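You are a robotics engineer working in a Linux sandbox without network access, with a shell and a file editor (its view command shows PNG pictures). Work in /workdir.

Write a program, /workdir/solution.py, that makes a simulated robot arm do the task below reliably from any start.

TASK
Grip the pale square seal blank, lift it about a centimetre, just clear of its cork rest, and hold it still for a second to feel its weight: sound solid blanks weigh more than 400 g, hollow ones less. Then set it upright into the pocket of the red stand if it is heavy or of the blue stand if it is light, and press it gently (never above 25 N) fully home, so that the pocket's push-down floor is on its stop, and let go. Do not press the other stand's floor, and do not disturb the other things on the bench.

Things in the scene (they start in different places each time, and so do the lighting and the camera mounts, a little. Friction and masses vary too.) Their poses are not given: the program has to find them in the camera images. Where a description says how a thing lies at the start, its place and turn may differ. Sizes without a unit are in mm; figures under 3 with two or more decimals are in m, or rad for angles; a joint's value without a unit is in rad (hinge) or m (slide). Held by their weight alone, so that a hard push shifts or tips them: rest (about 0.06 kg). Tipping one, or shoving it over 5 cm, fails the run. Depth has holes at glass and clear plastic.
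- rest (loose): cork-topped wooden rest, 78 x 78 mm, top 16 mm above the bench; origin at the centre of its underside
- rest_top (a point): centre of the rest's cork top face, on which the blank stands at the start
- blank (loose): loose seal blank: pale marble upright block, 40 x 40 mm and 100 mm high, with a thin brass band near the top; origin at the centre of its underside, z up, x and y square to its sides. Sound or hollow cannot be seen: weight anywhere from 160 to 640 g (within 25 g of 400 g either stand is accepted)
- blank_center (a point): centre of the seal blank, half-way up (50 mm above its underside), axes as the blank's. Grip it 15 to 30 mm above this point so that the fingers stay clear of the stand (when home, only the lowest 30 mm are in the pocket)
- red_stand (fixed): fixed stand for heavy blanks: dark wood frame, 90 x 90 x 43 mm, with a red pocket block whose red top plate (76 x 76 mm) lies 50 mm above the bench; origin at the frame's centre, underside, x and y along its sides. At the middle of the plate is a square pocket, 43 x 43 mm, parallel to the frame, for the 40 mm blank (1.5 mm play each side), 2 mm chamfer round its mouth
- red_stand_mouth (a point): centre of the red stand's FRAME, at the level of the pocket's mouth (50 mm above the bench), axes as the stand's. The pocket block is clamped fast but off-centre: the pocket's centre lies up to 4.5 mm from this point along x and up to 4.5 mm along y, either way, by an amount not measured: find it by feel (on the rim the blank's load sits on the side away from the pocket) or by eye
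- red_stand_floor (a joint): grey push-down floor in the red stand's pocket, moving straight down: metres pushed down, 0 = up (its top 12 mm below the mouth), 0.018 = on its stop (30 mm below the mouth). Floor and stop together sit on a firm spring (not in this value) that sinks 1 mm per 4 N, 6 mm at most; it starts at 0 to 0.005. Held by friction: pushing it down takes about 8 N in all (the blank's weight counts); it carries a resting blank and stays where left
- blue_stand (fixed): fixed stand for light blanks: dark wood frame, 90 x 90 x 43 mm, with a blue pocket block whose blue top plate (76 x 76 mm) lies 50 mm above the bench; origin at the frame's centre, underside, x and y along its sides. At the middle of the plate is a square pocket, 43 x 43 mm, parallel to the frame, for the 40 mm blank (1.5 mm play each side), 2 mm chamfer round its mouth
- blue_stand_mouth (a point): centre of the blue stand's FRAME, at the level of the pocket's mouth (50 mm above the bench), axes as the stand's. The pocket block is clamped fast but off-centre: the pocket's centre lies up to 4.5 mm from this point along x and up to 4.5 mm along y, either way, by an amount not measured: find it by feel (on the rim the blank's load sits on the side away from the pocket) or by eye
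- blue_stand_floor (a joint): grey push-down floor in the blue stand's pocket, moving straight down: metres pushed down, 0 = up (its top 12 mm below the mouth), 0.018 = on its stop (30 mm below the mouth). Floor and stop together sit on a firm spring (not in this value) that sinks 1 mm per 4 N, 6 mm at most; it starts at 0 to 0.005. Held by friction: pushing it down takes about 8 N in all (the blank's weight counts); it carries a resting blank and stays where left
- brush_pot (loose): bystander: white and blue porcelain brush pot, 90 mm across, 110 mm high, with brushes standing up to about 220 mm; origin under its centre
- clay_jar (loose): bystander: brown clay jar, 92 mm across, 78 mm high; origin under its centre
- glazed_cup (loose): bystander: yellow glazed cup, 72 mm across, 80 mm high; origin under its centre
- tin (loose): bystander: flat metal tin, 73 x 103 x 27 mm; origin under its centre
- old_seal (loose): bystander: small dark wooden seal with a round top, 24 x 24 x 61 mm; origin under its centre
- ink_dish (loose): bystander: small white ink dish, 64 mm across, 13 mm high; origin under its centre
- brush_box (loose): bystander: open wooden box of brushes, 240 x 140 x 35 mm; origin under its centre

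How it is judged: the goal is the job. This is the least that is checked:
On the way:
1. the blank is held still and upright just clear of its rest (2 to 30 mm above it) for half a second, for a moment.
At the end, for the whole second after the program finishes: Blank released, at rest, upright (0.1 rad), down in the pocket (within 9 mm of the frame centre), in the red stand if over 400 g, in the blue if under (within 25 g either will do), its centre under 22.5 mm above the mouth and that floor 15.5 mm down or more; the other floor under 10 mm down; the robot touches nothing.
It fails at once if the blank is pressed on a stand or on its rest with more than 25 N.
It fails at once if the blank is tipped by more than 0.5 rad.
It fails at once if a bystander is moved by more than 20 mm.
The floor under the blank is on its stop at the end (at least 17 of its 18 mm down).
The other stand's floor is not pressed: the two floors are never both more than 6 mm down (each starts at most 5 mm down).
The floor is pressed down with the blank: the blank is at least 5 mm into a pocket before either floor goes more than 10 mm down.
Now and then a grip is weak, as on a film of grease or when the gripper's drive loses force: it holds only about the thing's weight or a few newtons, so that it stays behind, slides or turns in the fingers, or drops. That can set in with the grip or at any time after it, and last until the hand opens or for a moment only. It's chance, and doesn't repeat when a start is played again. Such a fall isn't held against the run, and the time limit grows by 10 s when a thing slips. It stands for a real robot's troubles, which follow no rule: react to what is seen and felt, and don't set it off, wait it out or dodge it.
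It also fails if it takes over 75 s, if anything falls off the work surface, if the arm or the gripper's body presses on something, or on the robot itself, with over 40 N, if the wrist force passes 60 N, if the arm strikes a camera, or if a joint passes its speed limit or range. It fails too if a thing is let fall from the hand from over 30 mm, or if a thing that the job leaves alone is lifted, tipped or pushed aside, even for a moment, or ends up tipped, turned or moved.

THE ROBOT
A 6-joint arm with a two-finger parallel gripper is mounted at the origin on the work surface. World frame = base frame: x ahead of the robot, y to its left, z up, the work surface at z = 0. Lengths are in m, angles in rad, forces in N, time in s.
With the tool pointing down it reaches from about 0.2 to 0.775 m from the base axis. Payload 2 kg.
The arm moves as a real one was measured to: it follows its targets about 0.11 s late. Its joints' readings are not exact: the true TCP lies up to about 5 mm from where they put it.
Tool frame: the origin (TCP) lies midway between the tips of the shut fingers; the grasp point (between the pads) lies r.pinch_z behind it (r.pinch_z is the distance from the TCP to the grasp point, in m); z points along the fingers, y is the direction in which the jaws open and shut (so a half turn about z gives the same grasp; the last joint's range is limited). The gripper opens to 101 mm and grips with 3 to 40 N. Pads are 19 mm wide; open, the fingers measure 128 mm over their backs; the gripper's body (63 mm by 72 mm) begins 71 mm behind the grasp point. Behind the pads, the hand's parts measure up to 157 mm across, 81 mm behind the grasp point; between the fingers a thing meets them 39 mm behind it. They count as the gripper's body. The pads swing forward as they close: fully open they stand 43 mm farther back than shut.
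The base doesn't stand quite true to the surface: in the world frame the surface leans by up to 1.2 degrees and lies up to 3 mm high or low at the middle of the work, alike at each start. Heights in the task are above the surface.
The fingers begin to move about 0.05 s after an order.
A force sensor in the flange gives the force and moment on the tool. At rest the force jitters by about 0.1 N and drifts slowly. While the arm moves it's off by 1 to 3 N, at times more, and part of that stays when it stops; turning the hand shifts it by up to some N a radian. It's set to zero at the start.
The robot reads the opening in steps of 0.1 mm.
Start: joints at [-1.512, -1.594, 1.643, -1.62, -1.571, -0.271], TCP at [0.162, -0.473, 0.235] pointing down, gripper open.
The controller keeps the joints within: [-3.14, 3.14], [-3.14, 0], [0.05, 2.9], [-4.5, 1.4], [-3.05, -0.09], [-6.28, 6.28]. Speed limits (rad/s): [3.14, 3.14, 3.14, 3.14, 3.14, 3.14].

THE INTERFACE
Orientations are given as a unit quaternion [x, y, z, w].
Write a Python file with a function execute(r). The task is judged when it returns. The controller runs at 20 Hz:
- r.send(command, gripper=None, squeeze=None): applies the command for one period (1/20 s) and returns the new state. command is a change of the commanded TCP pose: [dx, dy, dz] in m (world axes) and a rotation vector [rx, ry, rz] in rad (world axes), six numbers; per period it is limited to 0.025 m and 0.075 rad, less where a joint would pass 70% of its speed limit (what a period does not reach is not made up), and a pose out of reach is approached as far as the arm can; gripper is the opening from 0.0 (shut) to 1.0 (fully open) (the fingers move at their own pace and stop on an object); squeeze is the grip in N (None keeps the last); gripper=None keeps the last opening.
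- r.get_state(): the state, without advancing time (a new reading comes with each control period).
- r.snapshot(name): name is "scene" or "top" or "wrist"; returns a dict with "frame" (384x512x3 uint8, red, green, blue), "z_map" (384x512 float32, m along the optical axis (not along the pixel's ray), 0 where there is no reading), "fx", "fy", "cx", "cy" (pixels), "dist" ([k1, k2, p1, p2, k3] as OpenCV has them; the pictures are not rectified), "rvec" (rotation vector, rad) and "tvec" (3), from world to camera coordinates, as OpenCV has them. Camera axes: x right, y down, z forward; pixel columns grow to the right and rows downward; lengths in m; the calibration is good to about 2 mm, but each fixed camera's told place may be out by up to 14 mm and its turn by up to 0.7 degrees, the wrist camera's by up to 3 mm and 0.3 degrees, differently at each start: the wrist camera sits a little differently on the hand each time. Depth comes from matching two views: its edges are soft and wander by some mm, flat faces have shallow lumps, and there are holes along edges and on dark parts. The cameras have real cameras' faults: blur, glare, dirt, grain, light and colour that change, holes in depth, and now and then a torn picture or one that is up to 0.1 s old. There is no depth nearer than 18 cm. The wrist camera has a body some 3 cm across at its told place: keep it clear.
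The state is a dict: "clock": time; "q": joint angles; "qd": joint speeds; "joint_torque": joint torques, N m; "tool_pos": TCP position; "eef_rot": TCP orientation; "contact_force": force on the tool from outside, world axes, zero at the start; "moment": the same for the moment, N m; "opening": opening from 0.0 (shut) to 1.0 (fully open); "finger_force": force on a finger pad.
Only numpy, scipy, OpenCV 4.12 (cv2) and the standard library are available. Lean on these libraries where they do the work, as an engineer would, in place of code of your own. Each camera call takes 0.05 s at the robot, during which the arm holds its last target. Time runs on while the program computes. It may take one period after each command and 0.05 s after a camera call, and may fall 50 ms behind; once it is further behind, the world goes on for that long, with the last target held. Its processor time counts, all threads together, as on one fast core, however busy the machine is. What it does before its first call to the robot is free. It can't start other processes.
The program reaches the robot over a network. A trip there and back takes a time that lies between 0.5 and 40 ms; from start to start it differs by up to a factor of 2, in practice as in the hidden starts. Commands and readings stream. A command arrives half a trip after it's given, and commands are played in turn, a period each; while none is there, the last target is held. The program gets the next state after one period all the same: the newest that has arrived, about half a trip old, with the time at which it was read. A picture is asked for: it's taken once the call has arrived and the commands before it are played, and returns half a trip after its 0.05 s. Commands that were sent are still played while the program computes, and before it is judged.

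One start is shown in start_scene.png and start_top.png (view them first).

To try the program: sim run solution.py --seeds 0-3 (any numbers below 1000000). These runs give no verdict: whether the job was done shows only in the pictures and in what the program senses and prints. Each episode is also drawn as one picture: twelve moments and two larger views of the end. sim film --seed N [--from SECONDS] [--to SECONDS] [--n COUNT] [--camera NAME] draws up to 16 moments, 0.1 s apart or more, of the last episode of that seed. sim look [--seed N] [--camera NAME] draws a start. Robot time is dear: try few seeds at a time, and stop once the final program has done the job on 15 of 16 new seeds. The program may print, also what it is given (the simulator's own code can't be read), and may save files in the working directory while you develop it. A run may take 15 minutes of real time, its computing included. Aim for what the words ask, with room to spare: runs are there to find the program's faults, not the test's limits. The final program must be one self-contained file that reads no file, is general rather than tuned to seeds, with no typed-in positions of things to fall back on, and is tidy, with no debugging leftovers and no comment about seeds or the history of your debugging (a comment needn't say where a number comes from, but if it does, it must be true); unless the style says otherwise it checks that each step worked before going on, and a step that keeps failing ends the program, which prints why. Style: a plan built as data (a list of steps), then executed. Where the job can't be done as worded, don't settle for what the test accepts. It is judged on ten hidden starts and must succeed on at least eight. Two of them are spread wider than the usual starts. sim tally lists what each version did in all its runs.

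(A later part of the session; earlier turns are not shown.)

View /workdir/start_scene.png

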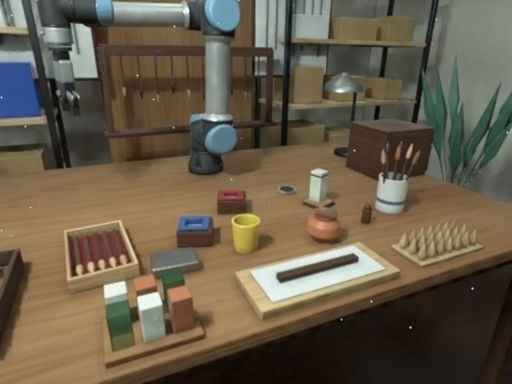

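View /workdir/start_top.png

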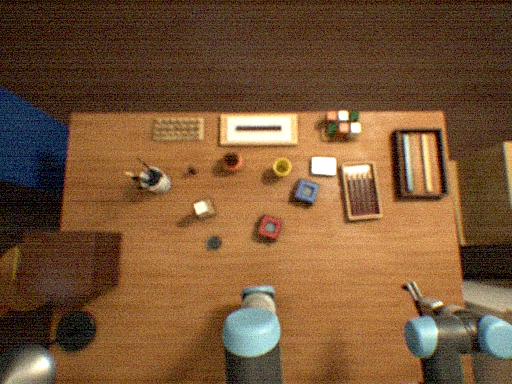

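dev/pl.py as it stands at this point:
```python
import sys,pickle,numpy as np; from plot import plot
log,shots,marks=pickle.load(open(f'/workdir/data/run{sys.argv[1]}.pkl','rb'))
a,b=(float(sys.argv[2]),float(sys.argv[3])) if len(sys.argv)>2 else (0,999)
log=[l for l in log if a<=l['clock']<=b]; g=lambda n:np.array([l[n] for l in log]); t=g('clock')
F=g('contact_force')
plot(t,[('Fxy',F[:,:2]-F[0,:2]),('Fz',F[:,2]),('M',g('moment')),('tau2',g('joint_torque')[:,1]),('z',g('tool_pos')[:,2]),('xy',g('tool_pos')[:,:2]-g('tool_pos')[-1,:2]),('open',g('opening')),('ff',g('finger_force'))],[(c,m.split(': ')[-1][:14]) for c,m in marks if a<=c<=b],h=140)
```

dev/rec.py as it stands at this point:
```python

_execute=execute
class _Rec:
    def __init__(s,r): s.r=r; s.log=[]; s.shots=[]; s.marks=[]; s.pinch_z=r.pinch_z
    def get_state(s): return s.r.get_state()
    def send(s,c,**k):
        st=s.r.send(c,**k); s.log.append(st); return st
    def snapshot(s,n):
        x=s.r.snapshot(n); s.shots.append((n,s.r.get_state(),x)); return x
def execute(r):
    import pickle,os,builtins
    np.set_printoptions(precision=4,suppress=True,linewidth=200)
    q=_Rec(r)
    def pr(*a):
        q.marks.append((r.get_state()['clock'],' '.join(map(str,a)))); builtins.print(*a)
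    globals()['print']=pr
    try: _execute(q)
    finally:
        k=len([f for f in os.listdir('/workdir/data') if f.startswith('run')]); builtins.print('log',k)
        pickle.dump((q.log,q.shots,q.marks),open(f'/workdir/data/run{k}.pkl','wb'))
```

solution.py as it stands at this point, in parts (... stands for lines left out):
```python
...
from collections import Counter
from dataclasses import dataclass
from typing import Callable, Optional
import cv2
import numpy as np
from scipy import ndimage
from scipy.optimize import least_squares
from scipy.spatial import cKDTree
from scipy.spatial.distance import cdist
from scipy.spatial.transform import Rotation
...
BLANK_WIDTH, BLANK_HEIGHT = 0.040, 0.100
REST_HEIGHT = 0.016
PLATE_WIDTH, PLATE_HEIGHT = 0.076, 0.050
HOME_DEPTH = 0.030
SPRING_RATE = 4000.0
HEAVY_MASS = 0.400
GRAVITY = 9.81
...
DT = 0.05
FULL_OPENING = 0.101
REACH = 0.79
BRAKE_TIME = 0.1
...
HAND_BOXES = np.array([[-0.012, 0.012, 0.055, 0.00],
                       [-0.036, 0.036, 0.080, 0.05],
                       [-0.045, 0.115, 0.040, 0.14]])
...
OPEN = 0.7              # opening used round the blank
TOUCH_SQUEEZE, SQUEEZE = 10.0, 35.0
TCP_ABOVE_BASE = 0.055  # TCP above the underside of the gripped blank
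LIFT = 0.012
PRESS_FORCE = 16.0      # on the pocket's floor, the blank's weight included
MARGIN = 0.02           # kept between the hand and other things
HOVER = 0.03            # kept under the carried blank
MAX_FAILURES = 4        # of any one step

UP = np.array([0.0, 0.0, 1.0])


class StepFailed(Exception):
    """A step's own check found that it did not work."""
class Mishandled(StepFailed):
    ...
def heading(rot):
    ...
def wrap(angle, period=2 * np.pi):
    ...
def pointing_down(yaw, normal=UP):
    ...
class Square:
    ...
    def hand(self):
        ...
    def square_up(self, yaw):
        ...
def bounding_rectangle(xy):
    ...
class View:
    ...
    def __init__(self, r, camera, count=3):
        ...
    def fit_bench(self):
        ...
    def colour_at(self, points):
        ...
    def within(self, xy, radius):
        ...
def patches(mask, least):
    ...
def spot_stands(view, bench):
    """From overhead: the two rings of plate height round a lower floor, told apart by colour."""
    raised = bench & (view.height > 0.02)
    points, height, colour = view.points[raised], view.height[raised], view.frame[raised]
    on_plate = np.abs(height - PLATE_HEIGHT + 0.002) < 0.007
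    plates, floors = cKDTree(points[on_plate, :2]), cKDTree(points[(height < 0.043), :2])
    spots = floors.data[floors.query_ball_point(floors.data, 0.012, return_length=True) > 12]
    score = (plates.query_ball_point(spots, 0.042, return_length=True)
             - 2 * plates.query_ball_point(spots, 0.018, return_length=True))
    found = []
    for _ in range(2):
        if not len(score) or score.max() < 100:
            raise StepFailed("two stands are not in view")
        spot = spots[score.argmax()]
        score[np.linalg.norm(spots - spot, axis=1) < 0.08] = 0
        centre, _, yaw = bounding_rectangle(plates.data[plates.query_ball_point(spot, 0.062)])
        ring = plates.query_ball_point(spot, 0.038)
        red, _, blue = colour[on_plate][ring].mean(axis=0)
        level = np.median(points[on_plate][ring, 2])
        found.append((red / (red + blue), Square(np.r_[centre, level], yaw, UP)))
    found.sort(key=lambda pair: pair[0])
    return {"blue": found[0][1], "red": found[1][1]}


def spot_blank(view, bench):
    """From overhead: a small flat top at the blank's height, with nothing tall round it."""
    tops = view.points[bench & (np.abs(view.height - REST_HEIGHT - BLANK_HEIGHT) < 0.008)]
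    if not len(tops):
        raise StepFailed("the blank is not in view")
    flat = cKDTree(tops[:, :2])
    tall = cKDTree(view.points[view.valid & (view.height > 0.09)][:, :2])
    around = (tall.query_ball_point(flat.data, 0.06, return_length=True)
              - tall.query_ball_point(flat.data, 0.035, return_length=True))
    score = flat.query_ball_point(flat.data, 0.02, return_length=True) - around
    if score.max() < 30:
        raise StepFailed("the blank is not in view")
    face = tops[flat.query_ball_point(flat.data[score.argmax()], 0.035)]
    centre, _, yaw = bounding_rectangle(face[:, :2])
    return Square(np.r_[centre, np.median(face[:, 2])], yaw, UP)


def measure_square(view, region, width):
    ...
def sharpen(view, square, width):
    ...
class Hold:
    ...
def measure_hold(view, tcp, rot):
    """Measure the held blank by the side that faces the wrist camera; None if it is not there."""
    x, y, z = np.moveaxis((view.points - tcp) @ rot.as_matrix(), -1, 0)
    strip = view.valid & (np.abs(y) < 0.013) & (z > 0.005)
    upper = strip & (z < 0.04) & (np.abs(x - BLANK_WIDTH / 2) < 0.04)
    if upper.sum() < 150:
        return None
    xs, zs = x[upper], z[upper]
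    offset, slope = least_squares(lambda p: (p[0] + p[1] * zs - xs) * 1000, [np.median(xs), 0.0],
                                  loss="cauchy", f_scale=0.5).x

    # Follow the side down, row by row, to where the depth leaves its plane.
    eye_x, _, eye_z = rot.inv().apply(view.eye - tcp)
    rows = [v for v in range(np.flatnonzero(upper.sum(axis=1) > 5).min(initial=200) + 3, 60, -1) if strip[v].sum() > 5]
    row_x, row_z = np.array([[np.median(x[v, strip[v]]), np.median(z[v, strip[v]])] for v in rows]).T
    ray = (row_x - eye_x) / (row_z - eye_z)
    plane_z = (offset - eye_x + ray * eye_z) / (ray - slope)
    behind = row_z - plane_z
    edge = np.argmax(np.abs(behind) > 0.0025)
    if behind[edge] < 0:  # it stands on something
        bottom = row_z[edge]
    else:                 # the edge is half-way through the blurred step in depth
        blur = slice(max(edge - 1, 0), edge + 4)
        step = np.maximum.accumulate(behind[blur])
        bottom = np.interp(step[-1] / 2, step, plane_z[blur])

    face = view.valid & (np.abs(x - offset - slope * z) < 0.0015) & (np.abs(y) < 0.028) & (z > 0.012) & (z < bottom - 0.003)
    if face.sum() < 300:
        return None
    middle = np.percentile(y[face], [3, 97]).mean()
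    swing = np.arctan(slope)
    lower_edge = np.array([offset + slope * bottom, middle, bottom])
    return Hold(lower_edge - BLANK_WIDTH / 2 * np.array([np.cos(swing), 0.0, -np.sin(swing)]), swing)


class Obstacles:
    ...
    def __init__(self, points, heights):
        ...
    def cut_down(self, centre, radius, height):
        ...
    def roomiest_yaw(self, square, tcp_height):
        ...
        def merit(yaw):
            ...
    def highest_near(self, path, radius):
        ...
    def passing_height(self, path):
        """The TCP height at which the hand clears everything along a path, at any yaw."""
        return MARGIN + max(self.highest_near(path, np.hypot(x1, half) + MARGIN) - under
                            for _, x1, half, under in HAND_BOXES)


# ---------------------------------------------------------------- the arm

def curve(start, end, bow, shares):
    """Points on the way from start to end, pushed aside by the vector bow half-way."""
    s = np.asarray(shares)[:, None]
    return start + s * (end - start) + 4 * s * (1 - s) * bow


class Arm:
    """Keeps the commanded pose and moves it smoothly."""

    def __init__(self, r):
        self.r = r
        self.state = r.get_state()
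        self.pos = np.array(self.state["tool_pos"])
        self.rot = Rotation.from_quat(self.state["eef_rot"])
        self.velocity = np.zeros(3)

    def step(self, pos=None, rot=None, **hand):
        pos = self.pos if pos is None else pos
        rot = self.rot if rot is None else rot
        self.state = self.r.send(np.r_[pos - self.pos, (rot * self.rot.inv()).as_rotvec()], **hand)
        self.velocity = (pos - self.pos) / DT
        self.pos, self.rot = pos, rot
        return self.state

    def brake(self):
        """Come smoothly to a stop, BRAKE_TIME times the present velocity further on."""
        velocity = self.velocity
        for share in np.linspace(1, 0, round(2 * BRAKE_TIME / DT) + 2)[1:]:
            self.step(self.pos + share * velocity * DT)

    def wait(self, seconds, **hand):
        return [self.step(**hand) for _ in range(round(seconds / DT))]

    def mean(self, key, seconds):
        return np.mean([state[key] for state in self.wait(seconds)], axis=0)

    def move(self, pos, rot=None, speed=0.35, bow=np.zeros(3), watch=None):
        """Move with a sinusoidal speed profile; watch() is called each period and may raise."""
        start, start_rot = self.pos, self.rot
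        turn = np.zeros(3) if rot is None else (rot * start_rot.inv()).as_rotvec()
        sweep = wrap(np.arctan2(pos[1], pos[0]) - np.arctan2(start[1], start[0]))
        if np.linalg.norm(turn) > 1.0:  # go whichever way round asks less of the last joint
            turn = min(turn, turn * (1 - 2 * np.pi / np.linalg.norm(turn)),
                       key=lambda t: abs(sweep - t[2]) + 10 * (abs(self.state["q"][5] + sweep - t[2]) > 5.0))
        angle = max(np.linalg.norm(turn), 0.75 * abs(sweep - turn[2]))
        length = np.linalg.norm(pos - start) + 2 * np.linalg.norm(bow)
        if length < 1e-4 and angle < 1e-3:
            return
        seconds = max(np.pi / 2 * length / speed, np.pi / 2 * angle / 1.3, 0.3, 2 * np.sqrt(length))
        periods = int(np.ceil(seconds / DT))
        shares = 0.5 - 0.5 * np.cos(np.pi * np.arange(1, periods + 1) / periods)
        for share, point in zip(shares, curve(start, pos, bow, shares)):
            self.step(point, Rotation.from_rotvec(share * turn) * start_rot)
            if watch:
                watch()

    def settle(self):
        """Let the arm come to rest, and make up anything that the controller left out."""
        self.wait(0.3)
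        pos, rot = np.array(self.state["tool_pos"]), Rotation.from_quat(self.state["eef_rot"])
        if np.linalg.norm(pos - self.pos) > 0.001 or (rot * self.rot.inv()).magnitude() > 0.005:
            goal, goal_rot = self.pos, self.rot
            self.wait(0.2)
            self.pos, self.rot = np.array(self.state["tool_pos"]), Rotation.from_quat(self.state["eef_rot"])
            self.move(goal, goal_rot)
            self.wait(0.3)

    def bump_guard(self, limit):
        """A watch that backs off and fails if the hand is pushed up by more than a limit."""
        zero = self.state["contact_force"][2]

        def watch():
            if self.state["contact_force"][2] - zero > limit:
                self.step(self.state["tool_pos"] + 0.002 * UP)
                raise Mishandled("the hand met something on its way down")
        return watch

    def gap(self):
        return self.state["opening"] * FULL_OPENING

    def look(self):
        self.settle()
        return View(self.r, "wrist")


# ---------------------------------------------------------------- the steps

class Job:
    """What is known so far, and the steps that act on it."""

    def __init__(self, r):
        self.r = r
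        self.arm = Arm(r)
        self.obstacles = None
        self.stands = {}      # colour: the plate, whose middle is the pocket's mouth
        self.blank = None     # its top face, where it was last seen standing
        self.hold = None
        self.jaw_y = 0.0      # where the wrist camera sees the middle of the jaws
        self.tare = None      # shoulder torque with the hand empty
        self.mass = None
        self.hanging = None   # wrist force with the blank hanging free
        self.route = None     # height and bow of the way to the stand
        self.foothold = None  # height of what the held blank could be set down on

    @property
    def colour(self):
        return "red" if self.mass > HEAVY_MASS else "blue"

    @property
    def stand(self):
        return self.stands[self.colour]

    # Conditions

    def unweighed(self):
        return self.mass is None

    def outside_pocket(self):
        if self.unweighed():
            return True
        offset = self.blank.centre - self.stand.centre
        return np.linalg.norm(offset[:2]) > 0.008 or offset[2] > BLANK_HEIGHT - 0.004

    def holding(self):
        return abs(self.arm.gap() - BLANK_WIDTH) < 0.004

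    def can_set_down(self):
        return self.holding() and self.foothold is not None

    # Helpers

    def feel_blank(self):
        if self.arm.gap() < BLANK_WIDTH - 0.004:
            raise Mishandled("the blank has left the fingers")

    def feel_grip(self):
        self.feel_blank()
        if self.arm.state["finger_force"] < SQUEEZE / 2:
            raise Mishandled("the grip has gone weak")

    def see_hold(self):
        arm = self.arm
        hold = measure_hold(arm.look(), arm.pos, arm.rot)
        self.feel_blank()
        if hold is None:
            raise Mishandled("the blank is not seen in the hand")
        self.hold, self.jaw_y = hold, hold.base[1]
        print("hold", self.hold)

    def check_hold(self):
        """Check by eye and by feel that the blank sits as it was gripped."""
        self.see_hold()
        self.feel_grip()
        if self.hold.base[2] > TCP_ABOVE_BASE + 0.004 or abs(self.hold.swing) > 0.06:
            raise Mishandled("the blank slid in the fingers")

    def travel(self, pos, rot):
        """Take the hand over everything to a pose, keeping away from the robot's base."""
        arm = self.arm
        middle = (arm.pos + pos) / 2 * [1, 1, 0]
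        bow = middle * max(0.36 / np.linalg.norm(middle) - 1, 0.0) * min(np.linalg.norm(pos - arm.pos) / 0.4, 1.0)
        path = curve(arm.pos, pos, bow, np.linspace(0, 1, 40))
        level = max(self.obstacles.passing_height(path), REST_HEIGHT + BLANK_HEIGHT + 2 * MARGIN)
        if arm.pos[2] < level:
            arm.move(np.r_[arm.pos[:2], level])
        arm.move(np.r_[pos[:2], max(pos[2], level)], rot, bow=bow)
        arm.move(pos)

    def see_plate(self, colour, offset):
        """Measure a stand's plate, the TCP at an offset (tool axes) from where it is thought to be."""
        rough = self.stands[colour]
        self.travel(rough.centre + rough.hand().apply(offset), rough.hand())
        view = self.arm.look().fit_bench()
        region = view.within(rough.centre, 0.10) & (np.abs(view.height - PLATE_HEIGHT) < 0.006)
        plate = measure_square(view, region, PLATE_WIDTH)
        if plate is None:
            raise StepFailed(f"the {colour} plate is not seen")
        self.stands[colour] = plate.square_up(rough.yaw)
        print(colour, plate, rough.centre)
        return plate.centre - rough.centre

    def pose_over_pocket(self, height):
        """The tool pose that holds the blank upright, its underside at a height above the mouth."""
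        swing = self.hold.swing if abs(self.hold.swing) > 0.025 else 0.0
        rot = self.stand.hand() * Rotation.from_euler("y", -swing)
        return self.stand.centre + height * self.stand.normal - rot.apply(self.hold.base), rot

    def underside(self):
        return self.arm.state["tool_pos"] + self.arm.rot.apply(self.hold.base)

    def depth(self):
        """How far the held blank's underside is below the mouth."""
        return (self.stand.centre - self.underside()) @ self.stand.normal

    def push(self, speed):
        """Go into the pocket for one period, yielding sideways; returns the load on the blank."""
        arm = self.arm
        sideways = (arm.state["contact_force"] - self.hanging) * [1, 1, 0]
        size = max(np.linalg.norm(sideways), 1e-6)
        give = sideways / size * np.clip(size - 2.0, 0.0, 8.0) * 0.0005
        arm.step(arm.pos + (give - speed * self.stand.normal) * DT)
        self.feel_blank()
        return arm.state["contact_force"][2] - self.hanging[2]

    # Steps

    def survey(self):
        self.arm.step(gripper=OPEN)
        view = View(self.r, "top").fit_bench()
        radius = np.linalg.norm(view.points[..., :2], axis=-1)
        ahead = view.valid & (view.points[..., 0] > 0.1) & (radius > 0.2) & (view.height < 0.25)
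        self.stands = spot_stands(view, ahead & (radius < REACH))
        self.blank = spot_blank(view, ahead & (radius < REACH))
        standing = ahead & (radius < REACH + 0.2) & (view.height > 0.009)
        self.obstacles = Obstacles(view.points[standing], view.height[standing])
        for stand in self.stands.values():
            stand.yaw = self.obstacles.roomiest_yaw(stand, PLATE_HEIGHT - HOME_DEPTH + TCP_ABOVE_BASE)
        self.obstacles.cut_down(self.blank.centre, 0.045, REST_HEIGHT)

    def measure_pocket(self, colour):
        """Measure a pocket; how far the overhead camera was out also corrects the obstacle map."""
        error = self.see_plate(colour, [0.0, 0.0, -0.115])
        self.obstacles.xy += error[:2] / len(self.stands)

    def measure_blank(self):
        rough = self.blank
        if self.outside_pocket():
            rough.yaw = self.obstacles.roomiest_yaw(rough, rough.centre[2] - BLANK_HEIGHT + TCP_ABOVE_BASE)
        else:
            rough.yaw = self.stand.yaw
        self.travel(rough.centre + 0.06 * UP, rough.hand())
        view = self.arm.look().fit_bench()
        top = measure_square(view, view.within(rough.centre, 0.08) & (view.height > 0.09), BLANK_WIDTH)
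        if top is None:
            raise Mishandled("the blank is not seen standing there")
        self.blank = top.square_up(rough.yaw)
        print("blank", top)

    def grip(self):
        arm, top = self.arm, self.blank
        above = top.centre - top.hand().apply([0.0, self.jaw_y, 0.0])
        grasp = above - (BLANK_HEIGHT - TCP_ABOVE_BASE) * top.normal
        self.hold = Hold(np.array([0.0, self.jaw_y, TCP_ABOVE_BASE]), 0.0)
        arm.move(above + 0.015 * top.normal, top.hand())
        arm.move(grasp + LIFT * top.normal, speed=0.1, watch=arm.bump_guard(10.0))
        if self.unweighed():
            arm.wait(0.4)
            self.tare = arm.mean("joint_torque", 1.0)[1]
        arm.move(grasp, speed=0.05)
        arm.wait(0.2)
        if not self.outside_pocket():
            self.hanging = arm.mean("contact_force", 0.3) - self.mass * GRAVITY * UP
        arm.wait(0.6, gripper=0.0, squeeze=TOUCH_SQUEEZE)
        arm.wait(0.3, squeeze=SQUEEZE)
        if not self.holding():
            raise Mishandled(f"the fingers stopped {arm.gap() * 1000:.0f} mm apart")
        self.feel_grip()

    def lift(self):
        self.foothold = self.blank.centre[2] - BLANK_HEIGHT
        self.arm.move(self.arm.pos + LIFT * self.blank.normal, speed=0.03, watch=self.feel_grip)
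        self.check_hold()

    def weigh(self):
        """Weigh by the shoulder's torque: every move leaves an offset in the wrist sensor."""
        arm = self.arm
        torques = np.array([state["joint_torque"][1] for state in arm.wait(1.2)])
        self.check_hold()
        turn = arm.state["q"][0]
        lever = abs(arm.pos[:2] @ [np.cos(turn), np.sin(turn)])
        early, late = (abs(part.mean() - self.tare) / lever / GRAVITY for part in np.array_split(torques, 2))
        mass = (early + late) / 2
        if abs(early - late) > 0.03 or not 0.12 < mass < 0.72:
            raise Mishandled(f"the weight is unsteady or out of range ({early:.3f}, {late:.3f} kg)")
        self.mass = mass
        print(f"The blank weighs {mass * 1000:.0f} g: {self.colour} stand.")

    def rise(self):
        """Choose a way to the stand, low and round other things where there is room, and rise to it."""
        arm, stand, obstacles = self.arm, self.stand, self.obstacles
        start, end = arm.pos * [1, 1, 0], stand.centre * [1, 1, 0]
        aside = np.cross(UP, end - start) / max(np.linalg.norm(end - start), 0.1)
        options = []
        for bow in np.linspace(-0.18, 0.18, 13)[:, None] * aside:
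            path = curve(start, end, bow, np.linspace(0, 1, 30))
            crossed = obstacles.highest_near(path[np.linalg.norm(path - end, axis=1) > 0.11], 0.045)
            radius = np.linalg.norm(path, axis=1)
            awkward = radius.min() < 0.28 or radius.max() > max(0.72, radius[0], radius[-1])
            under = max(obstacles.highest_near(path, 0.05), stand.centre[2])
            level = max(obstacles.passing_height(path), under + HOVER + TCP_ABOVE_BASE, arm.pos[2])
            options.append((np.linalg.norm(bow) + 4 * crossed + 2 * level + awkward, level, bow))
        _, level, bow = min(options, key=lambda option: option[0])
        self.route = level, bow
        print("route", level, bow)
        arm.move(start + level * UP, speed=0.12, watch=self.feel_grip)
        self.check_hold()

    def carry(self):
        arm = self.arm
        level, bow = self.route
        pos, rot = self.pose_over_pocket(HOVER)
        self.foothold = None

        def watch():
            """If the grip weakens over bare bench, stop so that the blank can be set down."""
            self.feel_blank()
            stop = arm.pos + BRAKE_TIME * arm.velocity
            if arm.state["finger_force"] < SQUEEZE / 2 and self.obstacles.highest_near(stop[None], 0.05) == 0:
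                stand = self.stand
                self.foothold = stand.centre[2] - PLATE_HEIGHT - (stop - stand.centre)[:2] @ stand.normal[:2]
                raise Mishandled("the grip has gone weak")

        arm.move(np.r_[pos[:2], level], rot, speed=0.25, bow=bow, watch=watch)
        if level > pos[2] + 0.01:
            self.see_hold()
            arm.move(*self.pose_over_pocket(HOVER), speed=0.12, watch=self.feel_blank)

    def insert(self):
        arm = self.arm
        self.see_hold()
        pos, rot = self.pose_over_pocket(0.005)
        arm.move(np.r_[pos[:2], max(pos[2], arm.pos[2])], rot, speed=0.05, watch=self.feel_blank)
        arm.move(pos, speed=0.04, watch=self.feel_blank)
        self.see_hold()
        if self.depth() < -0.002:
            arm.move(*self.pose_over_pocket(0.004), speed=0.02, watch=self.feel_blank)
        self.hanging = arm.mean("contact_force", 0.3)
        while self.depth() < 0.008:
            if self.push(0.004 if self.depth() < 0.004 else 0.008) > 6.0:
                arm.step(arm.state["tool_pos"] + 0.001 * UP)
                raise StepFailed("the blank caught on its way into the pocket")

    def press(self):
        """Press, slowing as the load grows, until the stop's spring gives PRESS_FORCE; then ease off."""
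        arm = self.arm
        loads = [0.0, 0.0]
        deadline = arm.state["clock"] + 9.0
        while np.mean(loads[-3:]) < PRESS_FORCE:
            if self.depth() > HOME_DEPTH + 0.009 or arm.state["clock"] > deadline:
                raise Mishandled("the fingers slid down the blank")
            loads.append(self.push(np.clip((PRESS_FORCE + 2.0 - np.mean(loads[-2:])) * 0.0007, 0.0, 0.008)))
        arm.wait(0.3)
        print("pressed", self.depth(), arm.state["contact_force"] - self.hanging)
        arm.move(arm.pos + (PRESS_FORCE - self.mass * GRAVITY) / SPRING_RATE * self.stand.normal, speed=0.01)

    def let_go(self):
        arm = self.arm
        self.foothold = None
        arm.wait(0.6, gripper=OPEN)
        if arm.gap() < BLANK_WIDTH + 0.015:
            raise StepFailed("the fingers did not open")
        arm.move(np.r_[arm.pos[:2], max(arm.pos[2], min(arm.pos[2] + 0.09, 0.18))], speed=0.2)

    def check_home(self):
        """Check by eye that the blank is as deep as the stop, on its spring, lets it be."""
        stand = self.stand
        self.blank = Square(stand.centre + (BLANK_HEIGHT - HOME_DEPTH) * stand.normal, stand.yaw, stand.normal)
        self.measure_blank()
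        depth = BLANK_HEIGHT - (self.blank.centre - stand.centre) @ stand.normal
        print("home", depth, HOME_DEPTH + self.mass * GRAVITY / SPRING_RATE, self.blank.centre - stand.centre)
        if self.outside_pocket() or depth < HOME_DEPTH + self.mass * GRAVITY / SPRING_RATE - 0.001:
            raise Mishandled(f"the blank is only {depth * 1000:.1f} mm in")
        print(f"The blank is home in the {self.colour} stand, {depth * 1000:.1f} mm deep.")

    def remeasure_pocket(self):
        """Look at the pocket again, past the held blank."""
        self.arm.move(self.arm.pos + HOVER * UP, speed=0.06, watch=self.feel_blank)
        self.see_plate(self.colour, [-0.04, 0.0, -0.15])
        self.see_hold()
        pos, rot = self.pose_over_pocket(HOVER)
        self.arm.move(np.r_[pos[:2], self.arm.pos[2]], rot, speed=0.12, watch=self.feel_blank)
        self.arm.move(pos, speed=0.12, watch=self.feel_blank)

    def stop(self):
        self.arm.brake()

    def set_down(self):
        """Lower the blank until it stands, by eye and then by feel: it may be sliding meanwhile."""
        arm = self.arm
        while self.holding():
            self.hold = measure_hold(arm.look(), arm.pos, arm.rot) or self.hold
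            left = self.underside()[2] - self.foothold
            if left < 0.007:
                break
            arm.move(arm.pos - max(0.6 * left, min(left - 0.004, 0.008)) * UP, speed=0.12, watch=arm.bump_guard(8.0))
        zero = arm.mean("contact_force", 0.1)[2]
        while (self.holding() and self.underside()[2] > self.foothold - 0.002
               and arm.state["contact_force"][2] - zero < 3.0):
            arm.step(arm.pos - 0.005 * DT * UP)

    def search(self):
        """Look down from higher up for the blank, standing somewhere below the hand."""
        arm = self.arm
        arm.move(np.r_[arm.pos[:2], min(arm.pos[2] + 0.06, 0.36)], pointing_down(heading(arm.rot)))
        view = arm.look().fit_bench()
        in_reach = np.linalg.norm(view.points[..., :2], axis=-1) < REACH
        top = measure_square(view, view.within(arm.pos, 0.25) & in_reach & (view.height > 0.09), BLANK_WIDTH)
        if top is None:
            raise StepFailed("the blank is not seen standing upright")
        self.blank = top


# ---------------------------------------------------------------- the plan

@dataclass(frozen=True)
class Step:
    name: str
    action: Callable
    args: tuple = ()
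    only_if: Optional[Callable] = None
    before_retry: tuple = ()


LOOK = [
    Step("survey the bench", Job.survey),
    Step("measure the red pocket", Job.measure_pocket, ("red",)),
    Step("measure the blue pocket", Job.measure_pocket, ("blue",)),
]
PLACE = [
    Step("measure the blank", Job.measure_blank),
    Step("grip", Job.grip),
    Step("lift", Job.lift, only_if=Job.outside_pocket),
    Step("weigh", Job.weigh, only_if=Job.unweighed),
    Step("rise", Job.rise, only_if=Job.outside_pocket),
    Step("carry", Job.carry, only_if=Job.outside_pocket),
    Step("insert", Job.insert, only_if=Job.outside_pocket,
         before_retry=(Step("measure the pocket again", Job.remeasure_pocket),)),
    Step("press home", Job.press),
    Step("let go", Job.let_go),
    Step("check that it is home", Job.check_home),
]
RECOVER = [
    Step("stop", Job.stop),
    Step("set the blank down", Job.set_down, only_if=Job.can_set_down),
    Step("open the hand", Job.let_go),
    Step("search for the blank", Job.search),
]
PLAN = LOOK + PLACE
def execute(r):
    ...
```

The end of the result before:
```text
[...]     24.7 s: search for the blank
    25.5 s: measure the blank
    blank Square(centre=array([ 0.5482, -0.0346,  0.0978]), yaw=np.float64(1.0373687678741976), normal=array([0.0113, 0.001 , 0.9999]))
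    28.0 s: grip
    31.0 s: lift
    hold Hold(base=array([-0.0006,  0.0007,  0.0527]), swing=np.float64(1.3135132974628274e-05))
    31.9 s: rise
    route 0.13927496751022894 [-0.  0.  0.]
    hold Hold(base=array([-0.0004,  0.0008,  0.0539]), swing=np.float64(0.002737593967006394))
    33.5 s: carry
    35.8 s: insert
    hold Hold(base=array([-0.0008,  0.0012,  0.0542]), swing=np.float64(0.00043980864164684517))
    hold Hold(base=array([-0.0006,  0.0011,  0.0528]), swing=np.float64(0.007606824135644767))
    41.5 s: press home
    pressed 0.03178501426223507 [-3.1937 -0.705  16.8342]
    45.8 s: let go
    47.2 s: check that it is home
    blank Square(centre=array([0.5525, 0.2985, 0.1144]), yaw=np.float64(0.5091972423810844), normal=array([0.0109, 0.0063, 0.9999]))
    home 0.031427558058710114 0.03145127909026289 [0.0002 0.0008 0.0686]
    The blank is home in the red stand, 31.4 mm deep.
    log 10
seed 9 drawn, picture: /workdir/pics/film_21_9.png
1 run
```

```bash
cd /workdir/dev; rm ../data/run10.pkl; python3 pl.py 8 22.5 26.5; cp ../pics/b.png ../pics/b0.png; python3 pl.py 9 20.5 24.5;  python3 -c "
import cv2,numpy as np
cv2.imwrite('../pics/b.png',np.hstack([cv2.resize(cv2.imread(f'../pics/{k}.png')[:840],(950,840)) for k in ['b0','b']]))"; sim film --seed 9 --from 18.6 --to 23.5 --n 12 --camera wrist
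```

View /workdir/pics/b.png

```text
picture: /workdir/dev/pics/part_0_9.png
```

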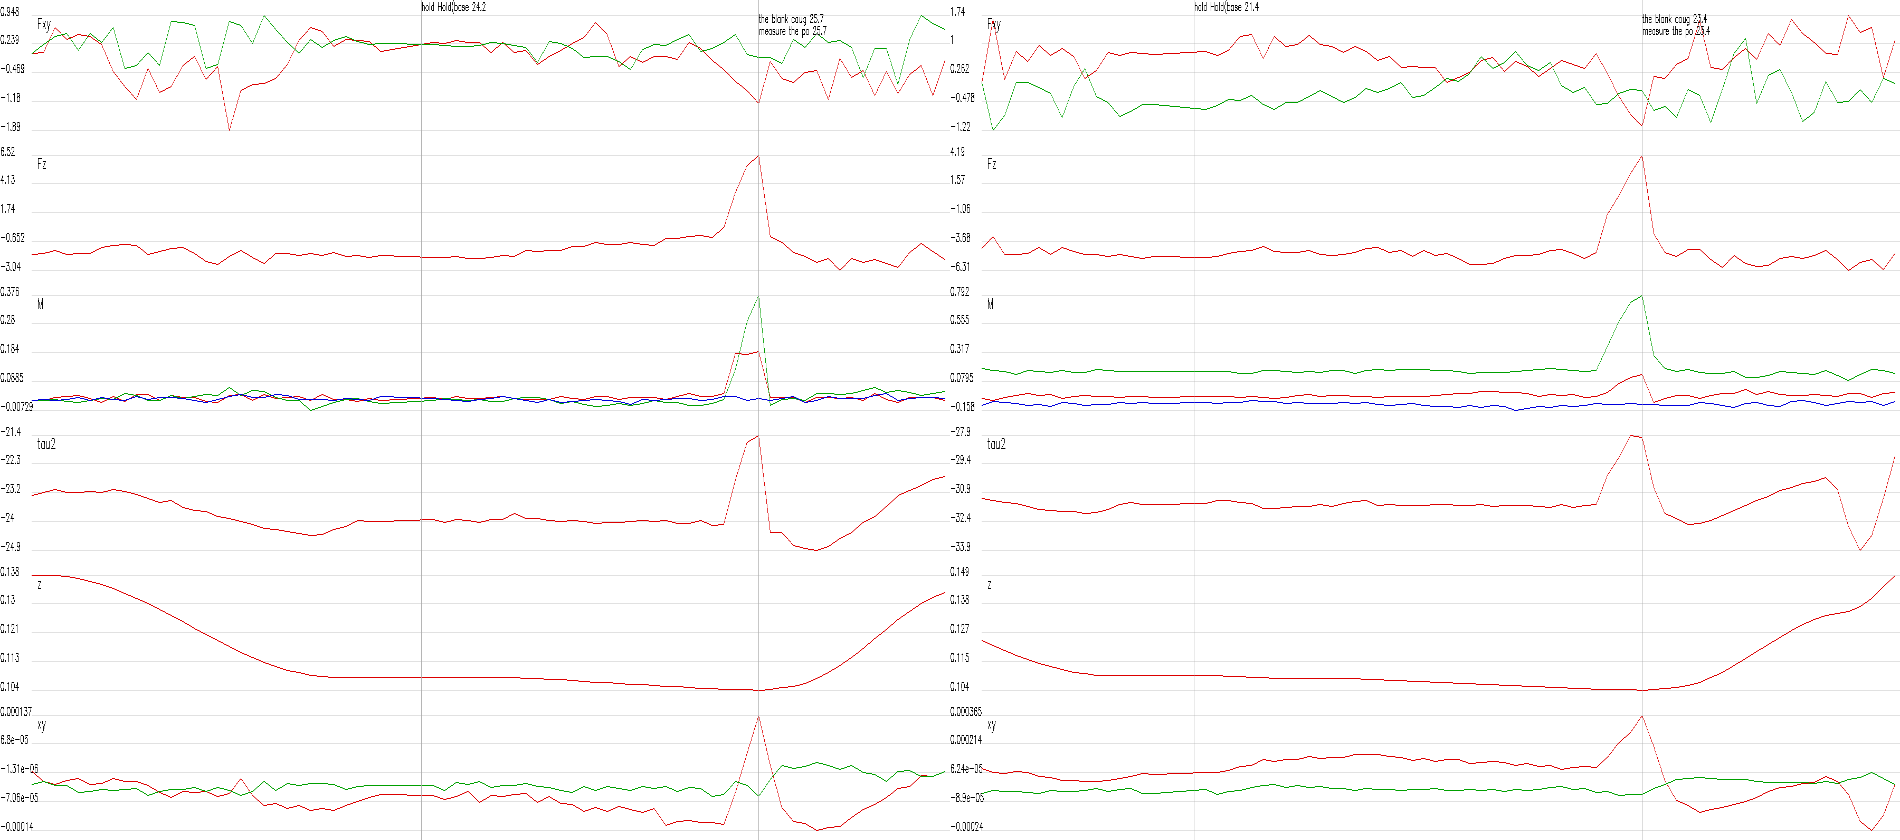

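```bash
cd /workdir; sed -i 's/s.shots.append((n,s.r.get_state(),x)); return x/s.ns=getattr(s,"ns",0)+1; s.shots.append((n,s.r.get_state(),x)) if s.ns%3==0 else 0; return x/' dev/rec.py
cat > dev/inj_probe.py <<'E'

def _probe(self):
    arm=self.arm; arm.wait(.4); p0=arm.pos.copy(); out=[]
    ideal=self.pose_over_pocket(-self.depth())[0]
    for ax in (0,1):
        d=arm.rot.as_matrix()[:,ax]; e=[]
        for sg in (1,-1):
            m0=arm.mean('moment',.2); rec=[]
            while True:
                st=arm.step(arm.pos+sg*d*.002*DT); m=np.linalg.norm((st['moment']-m0)[:2]); x=(st['tool_pos']-ideal)@d
                if m>.25 or abs(x)>.005: break
            e.append(x*1000); arm.move(p0); arm.wait(.2)
        out.append((round(sum(e)/2,2),round(e[0]-e[1],2)))
    print('PROBE centre, play (tool x, y)',out,'yaw',self.stand.yaw)
PLACE[7:]=[Step('probe',_probe)]; PLAN=LOOK+PLACE
E
cat solution.py dev/rec.py dev/inj_probe.py > dev/s1.py; sim run dev/s1.py --seeds 6,10,11,12,13 | grep -E "^seed|PROBE|fail|weighs|log|Giv"
```

View /workdir/dev/pics/part_0_9.png

```text
seed 6: ran (33.11 s, 0.38 s of it while the program computed)
    The blank weighs 526 g: red stand.
    PROBE centre, play (tool x, y) [(np.float64(-0.01), np.float64(3.26)), (np.float64(0.48), np.float64(3.18))] yaw -0.19475155508329572
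    log 10
seed 10: ran (33.94 s, 0.32 s of it while the program computed)
    The blank weighs 633 g: red stand.
    PROBE centre, play (tool x, y) [(np.float64(-0.31), np.float64(3.38)), (np.float64(0.53), np.float64(3.33))] yaw 0.4219258858580338
    log 13
seed 11: ran (32.22 s, 0.45 s of it while the program computed)
    The blank weighs 397 g: blue stand.
    PROBE centre, play (tool x, y) [(np.float64(-0.25), np.float64(3.28)), (np.float64(0.18), np.float64(3.2))] yaw 0.025603451410174616
    log 11
seed 12: ran (35.04 s, 0.28 s of it while the program computed)
    The blank weighs 585 g: red stand.
    PROBE centre, play (tool x, y) [(np.float64(-0.25), np.float64(3.4)), (np.float64(0.2), np.float64(3.22))] yaw 1.1183700149080578
    log 12
seed 13: ran (36.41 s, 0.3 s of it while the program computed)
    The blank weighs 427 g: red stand.
    PROBE centre, play (tool x, y) [(np.float64(-0.29), np.float64(3.28)), (np.float64(0.02), np.float64(3.19))] yaw 0.9836156055494766
    log 14
seed 6 drawn, picture: /workdir/pics/film_26_6.png
seed 10 drawn, picture: /workdir/pics/film_26_10.png
seed 11 drawn, picture: /workdir/pics/film_26_11.png
seed 12 drawn, picture: /workdir/pics/film_26_12.png
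seed 13 drawn, picture: /workdir/pics/film_26_13.png
```

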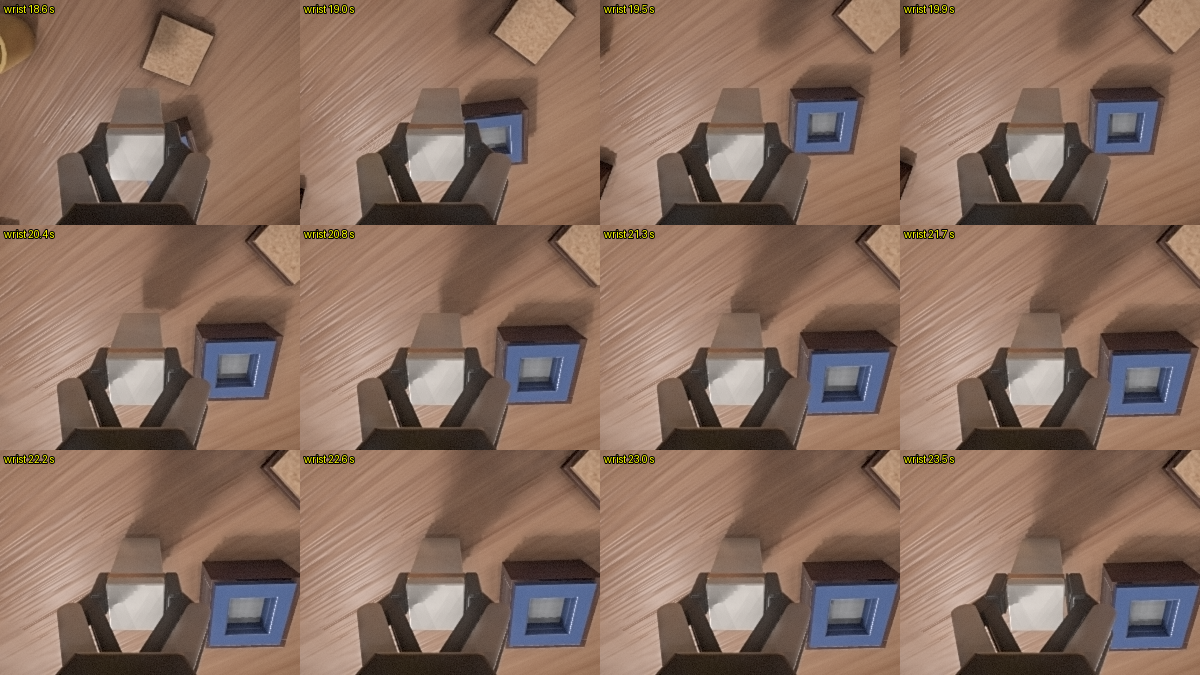

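```bash
cd /workdir/dev; python3 - <<'E'
import pickle,numpy as np,glob,re
rows=[]
for k in range(15):
    log,_,m=pickle.load(open(f'../data/run{k}.pkl','rb'))
    g=lambda n:np.array([l[n] for l in log]); t=g('clock'); F=g('contact_force')[:,2]; T=g('joint_torque'); q=g('q'); p=g('tool_pos')
    at=lambda s:[c for c,x in m if x.endswith(s)][-1]
    mass=float([re.search(r'weighs (\d+)',x).group(1) for c,x in m if 'weighs' in x][0])
    tw=at(': weigh'); tl=at(': lift'); w=(t>tw+.1)&(t<tw+1.2); ta=(t>tl-2.3)&(t<tl-1.6)
    i=np.flatnonzero(w)[0]; L2=p[i,:2]@[np.cos(q[i,0]),np.sin(q[i,0])]; L3=L2-.425*np.cos(q[i,1])
    d=T[w].mean(0)-T[ta].mean(0)
    ti=[c for c,x in m if x.endswith(': insert')][0]
    fm=(F[t<tl-1.2].mean()-F[(t>tw)&(t<ti+3)].mean())/9.81*1e3
    rows.append((mass,-d[1]/L2/9.81e-3,-d[2]/L3/9.81e-3,fm,T[w,1].std(),T[ta,1].std())); print(np.round(rows[-1],3))
r=np.array(rows); print(np.polyfit(r[:,0],r[:,3],1),(r[:,3]-r[:,0]).mean(),(r[:,3]-r[:,0]).std(),(r[:,2]-r[:,0]).mean(),(r[:,2]-r[:,0]).std())
E
```

```text
[3.11000e+02 3.18049e+02 3.17050e+02 3.10542e+02 2.80000e-02 5.40000e-02]
[5.34000e+02 5.39386e+02 5.46970e+02 5.59043e+02 2.70000e-02 9.60000e-02]
[5.29000e+02 5.27084e+02 5.30819e+02 5.13378e+02 4.00000e-02 4.20000e-02]
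[2.25000e+02 2.23709e+02 2.24919e+02 2.30404e+02 5.30000e-02 3.60000e-02]
[1.80000e+02 1.81378e+02 1.82932e+02 1.93740e+02 4.30000e-02 4.30000e-02]
[1.98000e+02 1.96255e+02 1.91513e+02 1.98730e+02 3.70000e-02 5.10000e-02]
[2.97000e+02 2.95831e+02 2.97395e+02 3.05642e+02 5.10000e-02 4.50000e-02]
[5.92000e+02 5.95052e+02 5.88510e+02 6.13406e+02 5.30000e-02 5.00000e-02]
[1.81000e+02 1.78906e+02 1.88101e+02 2.14549e+02 3.50000e-02 5.40000e-02]
[5.32000e+02 5.32368e+02 5.32195e+02 5.19769e+02 5.00000e-02 4.20000e-02]
[5.26000e+02 5.26703e+02 5.28589e+02 5.17163e+02 5.10000e-02 4.80000e-02]
[3.97000e+02 3.97171e+02 3.92184e+02 4.28926e+02 4.70000e-02 3.60000e-02]
[5.85000e+02 5.85344e+02 5.81616e+02 5.87943e+02 4.70000e-02 4.40000e-02]
[6.33000e+02 6.35880e+02 6.33974e+02 6.18756e+02 4.70000e-02 4.40000e-02]
[4.27000e+02 4.25745e+02 4.23309e+02 4.63149e+02 3.10000e-02 3.20000e-02]
[ 0.96637586 22.32185702] 8.542684194335173 17.16376335837171 0.8715732967602359 4.940527441250122
```

```bash
cd /workdir; python3 - <<'E'
import re
s=open('solution.py').read()
def rep(a,b):
    global s
    assert s.count(a)==1,a
    s=s.replace(a,b)
s=re.sub(r'\n *print\((?:"hold"|colour, plate|"blank"|"route"|"pressed"|"home").*','',s)
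a=s.index("    eye_x, _, eye_z"); b=s.index("    face = view.valid & (np.abs(x - offset")
s=s[:a]+'''    start = int(np.percentile(np.nonzero(upper)[0], 15))
    rows = [v for v in range(start, 0, -1) if strip[v].sum() > 5][:60]
    if len(rows) < 10:
        return None
    row_x, row_z = np.array([[np.median(x[v, strip[v]]), np.median(z[v, strip[v]])] for v in rows]).T
    eye_x, _, eye_z = rot.inv().apply(view.eye - tcp)
    ray = (row_x - eye_x) / (row_z - eye_z)
    plane_z = (offset - eye_x + ray * eye_z) / (ray - slope)
    behind = row_z - plane_z
    off_plane = np.abs(behind) > 0.0025
    edge = np.argmax(off_plane[:-1] & off_plane[1:])
    if behind[edge] < 0:  # it stands on something
        bottom = row_z[edge]
    else:                 # the edge is half-way through the blurred step in depth
        blur = slice(max(edge - 1, 0), edge + 4)
        step = np.maximum.accumulate(behind[blur])
        bottom = np.interp(step[-1] / 2, step, plane_z[blur])
    bottom = max(bottom, TCP_ABOVE_BASE - 0.002)  # a hanging blank slides only downwards

'''+s[b:]
rep('''    face = view.valid & (np.abs(x - offset - slope * z) < 0.0015) & (np.abs(y) < 0.028) & (z > 0.012) & (z < bottom - 0.003)
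''','''    on_plane = view.valid & (np.abs(x - offset - slope * z) < 0.0015)
    face = on_plane & (np.abs(y) < 0.028) & (z > 0.012) & (z < bottom - 0.003)
''')
rep('''        if not self.outside_pocket():
            self.hanging = arm.mean("contact_force", 0.3) - self.mass * GRAVITY * UP
''','''        self.empty = arm.mean("contact_force", 0.3)
        if not self.outside_pocket():
            self.hanging = self.empty - self.mass * GRAVITY * UP
''')
rep('''        self.hanging = None   #''','''        self.empty = None     # wrist force with the hand empty
        self.hanging = None   #''')
rep('''        pos, rot = self.pose_over_pocket(0.005)''','''        pos, rot = self.pose_over_pocket(0.009)''')
rep('''    def insert(self):
''','''    def insert(self):
        """Line the blank up by eye, then creep through the mouth, ready to back off from the rim."""
''')
rep('''        if self.depth() < -0.002:
''','''        if self.depth() < -0.003:
''')
rep('''        self.hanging = arm.mean("contact_force", 0.3)
''','''        arm.wait(0.2)
        self.hanging = arm.mean("contact_force", 0.3)
        # A blank that has slid may be standing already; its load must not be taken for the zero.
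        self.hanging[2] = min(self.hanging[2], self.empty[2] - self.mass * GRAVITY + 1.0)
''')
rep("4 * crossed","8 * crossed")
rep('''            if arm.state["finger_force"] < SQUEEZE / 2 and self.obstacles.highest_near(stop[None], 0.05) == 0:
''','''            if self.grip_weak() and self.obstacles.room_to_stand(stop):
''')
rep('''        if self.arm.state["finger_force"] < SQUEEZE / 2:
''','''        if self.grip_weak():
''')
rep('''    def can_set_down(self):''','''    def grip_weak(self):
        return self.arm.state["finger_force"] < SQUEEZE / 2

    def can_set_down(self):''')
rep('''                            for _, x1, half, under in HAND_BOXES)
''','''                            for _, x1, half, under in HAND_BOXES)

    def room_to_stand(self, point):
        """Whether the blank can be set on the bench at a point and gripped again."""
        return self.highest_near(point[None], 0.05) == 0 and self.passing_height(point[None]) < MARGIN + TCP_ABOVE_BASE
''')
rep('''            arm.step(arm.pos - 0.005 * DT * UP)
''','''            arm.step(arm.pos - 0.004 * DT * UP)
        arm.step(np.array(arm.state["tool_pos"]))
''')
rep('''        arm.move(np.r_[arm.pos[:2], max(arm.pos[2], min(arm.pos[2] + 0.09, 0.18))], speed=0.2)
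''','''        arm.move(np.r_[arm.pos[:2], max(arm.pos[2], CLEAR_HEIGHT)], speed=0.2)
''')
rep("REST_HEIGHT + BLANK_HEIGHT + 2 * MARGIN)","CLEAR_HEIGHT)")
rep("MAX_FAILURES = 4 ","CLEAR_HEIGHT = 0.16     # the TCP passes over the blank on its rest\nSEARCH_HEIGHT = 0.26\nMAX_FAILURES = 4 ")
rep('''        arm.move(np.r_[arm.pos[:2], min(arm.pos[2] + 0.06, 0.36)], pointing_down(heading(arm.rot)))
''','''        arm.move(np.r_[arm.pos[:2], SEARCH_HEIGHT], pointing_down(heading(arm.rot)))
''')
rep('''        self.blank = top


''','''        self.blank = top

    def turn_camera(self):
        self.arm.move(self.arm.pos, pointing_down(heading(self.arm.rot) + np.pi / 2))


''')
rep('''Job.search),''','''Job.search, before_retry=(Step("look from another side", Job.turn_camera),)),''')
rep('''class Step:
    name: str
    action: Callable
    args: tuple = ()
    only_if: Optional[Callable] = None
    before_retry: tuple = ()
''','''class Step:
    """A failed step is tried again after before_retry; a mishandled blank leads to RECOVER + PLACE."""
    name: str
    action: Callable
    args: tuple = ()
    only_if: Optional[Callable] = None
    before_retry: tuple = ()
''')
open('solution.py','w').write(s)
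E
cat > dev/t3.py <<'E'
import sys,pickle,glob; sys.path.insert(0,'/workdir')
src=open('/workdir/solution.py').read().replace("        spot = spots[score.argmax()]","        print('stand',score.max(),end=' ');spot = spots[score.argmax()]").replace('    found.sort(','    print("next",score.max(),[round(float(f[0]),2) for f in found],end=" ");found.sort(').replace("    face = tops[","    print('blank',score.max(),score[np.linalg.norm(flat.data-flat.data[score.argmax()],axis=1)>.06].max(initial=-99));face = tops[")
exec(src); np.set_printoptions(precision=4,suppress=True,linewidth=200)
class F:
    def __init__(s,x): s.x=iter(x)
    def snapshot(s,n): return next(s.x)
for k in range(15):
    log,sh,m=pickle.load(open(f'/workdir/data/run{k}.pkl','rb'))
    view=View(F([sh[0][2]]),'top',1).fit_bench(); radius = np.linalg.norm(view.points[..., :2], axis=-1)
    a = view.valid & (view.points[..., 0] > 0.1) & (radius > 0.2) & (view.height < 0.25)&(radius<REACH)
    spot_stands(view,a); spot_blank(view,a); o=[]
    for n,st,x in sh[::3 if k<10 else 1]:
        if n=='wrist' and st['opening']<.45:
            h=measure_hold(View(F([x]),n,1),st['tool_pos'],Rotation.from_quat(st['eef_rot'])); o.append(np.round(h.base*1e3,1) if h else None)
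    print('   ',*o)
E
python3 dev/t3.py
cat > dev/inj_open.py <<'E'

_send=_Rec.send
def _s(s,c,**k):
    t=[c for c,m in s.marks if m.endswith(': '+PHASE)]
    if t and s.log[-1]['clock']>t[0]+DELAY:
        s.n=getattr(s,'n',0)+1
        if s.n==1: k['gripper']=.43; print('INJECT')
        if s.n==NP: k['gripper']=0.
    return _send(s,c,**k)
_Rec.send=_s
E
(cat solution.py dev/rec.py; echo "PHASE,DELAY,NP='carry',1.5,4"; cat dev/inj_open.py) > dev/s1.py
(cat solution.py dev/rec.py; echo "PHASE,DELAY,NP='insert',0.9,4"; cat dev/inj_open.py) > dev/s2.py
(cat solution.py dev/rec.py; echo "PHASE,DELAY,NP='weigh',0.3,3"; cat dev/inj_open.py) > dev/s3.py
sim run dev/s1.py --seeds 9;  sim run dev/s2.py --seeds 10;  sim run dev/s3.py --seeds 11
```

```text
stand 197 stand 190 next 10 [0.34, 0.7] blank 68 -42
    [ 0.2  0.2 53.7] [ 0.1  0.2 53.6] [ 0.3  0.1 53.6]
stand 216 stand 202 next 8 [0.33, 0.7] blank 72 -7
    [ 0.2  0.2 54. ] [ 0.3  0.3 53.6] [ 0.3  0.3 53.8]
stand 228 stand 195 next 13 [0.35, 0.73] blank 67 -45
    [ 0.3  0.6 56. ] [ 0.3  0.6 55.2] [ 0.3  0.8 55.3] [-0.1  0.8 56.4] [ 0.3  0.6 55. ]
stand 203 stand 193 next 9 [0.39, 0.74] blank 60 0
    [ 0.8  0.3 53.5] [ 0.8  0.  53.2] [ 0.8  0.1 54. ] [ 1.   0.  53.4] [ 1.  -0.1 53.1]
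stand 211 stand 205 next 14 [0.36, 0.71] blank 75 -3
    [-0.3 -0.5 52.9] [-0.5 -0.5 53.8] [-0.2 -0.5 53. ] [-0.5 -0.4 53.8] [-0.4 -0.6 53.4]
stand 208 stand 202 next 11 [0.63, 0.32] blank 69 -6
    [ 0.4  0.3 52.9] [ 0.5  0.3 53. ] [ 0.4  0.5 53. ] [ 0.3  0.3 53.6] [ 0.3  0.5 53.1] [ 0.4  0.1 53. ]
stand 212 stand 203 next 12 [0.28, 0.81] blank 68 -40
    [ 0.3 -0.9 53. ] [ 0.4 -0.7 53.2] [ 0.3 -0.7 53.7] [ 0.5 -0.9 53.1] [ 0.5 -0.7 53. ]
stand 211 stand 198 next 10 [0.37, 0.63] blank 64 1
    [ 0.2  1.  53.1] [ 0.2  1.1 53. ] [ 0.   1.2 53.7] [ 0.2  1.1 53.9] [ 0.   1.1 53.5]
stand 211 stand 205 next 14 [0.36, 0.71] blank 75 -3
    [ 0.2 -0.6 53.4] [-0.1 -0.5 53.1] [ 0.1 -0.5 53.9] [ 0.1 -0.6 53.8] [ 0.1 -0.7 58.5] [ 0.5 -0.6 53.8] [ 0.1 -0.5 54.6] [ 0.2 -0.7 54. ] [ 0.1 -0.7 53.9]
stand 228 stand 195 next 13 [0.35, 0.73] blank 67 -45
    [ 0.1  0.7 55.2] [-0.2  0.6 56.7] [ 0.2  0.6 56.7] [ 0.4  0.6 55.3] [ 0.1  0.7 56. ] [ 0.2  0.6 56.4] [ 0.4  0.8 55. ] [ 0.4  0.5 55.5] [ 0.1  0.6 56. ]
stand 221 stand 199 next 15 [0.34, 0.73] blank 68 -48
    [ 0.1  0.7 55.8] [ 0.7  0.8 53.9] [ 0.1  0.8 56.8] [ 0.3  0.6 55.8] [-0.   0.6 56.1]
stand 208 stand 200 next 23 [0.56, 0.4] blank 70 -1
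    [ 0.2  0.6 53.1] [ 0.5  0.6 53. ] [ 0.3  0.6 53.6] [ 0.3  0.8 52.9] [ 0.1  0.6 53. ]
stand 210 stand 204 next 9 [0.71, 0.38] blank 63 -9
    [-0.1 -0.  54.8] [-0.2 -0.  54.6] [-0.2 -0.1 54.8] [-0.   0.  54.5] [-0.2 -0.2 55.8]
stand 196 stand 194 next 27 [0.34, 0.68] blank 76 -7
    [ 0.5 -2.1 53. ] [ 0.3 -2.  52.9] [ 0.4 -1.9 53.5] [ 0.2 -2.1 53.7] [ 0.3 -2.1 53.4] [ 0.5 -2.2 53. ]
stand 199 stand 190 next 14 [0.57, 0.38] blank 68 -55
    [-0.2  0.9 53. ] [-0.2  0.9 53.7] [-0.3  1.2 53.5] [-0.2  1.  53.3] [-0.   1.2 53. ] [-0.2  1.  53. ]
seed 9: ran (30.65 s, 0.51 s of it while the program computed)
  peaks (forces smoothed over 0.04 s; joint_speed as a share of its limit): {'wrist_N': 6.35, 'joint_speed': 0.41}
  printed:
    0.0 s: survey the bench
    0.1 s: measure the red pocket
    5.5 s: measure the blue pocket
    8.0 s: measure the blank
    9.3 s: grip
    14.0 s: lift
    14.9 s: weigh
    The blank weighs 586 g: red stand.
    16.6 s: rise
    17.9 s: carry
    INJECT
    'carry' failed: the grip has gone weak.
    19.8 s: stop
    20.0 s: open the hand
    20.9 s: search for the blank
    'search for the blank' failed: the blank is not seen standing upright.
    21.9 s: look from another side
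    24.0 s: search for the blank
    'search for the blank' failed: the blank is not seen standing upright.
    24.3 s: look from another side
    26.4 s: search for the blank
    'search for the blank' failed: the blank is not seen standing upright.
    26.7 s: look from another side
    28.8 s: search for the blank
    Giving up: 'search for the blank' keeps failing: the blank is not seen standing upright.
    log 15
seed 9 drawn, picture: /workdir/pics/film_27_9.png
1 run
seed 10: ran (33.13 s, 0.47 s of it while the program computed)
  peaks (forces smoothed over 0.04 s; joint_speed as a share of its limit): {'wrist_N': 11.2, 'joint_speed': 0.28}
  printed:
    0.0 s: survey the bench
    0.1 s: measure the red pocket
    5.2 s: measure the blue pocket
    7.0 s: measure the blank
    8.4 s: grip
    13.1 s: lift
    14.1 s: weigh
    The blank weighs 633 g: red stand.
    15.7 s: rise
    17.1 s: carry
    20.3 s: insert
    INJECT
    'insert' failed: the blank has left the fingers.
    21.5 s: stop
    21.8 s: open the hand
    22.8 s: search for the blank
    23.8 s: measure the blank
    24.9 s: grip
    28.2 s: press home
    29.7 s: let go
    31.0 s: check that it is home
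    The blank is home in the red stand, 31.5 mm deep.
    log 16
seed 10 drawn, picture: /workdir/pics/film_28_10.png
1 run
seed 11: ran (44.73 s, 0.51 s of it while the program computed)
  peaks (forces smoothed over 0.04 s; joint_speed as a share of its limit): {'wrist_N': 13.25, 'joint_speed': 0.22}
  printed:
    0.0 s: survey the bench
    0.1 s: measure the red pocket
    3.2 s: measure the blue pocket
    5.9 s: measure the blank
    7.7 s: grip
    12.3 s: lift
    13.3 s: weigh
    INJECT
    'weigh' failed: the blank slid in the fingers.
    15.0 s: stop
    15.4 s: set the blank down
    16.8 s: open the hand
    18.0 s: search for the blank
    19.0 s: measure the blank
    20.1 s: grip
    24.8 s: lift
    25.8 s: weigh
    The blank weighs 399 g: blue stand.
    27.4 s: rise
    28.7 s: carry
    30.6 s: insert
    36.6 s: press home
    41.2 s: let go
    42.6 s: check that it is home
    The blank is home in the blue stand, 31.0 mm deep.
    log 17
seed 11 drawn, picture: /workdir/pics/film_29_11.png
1 run
```

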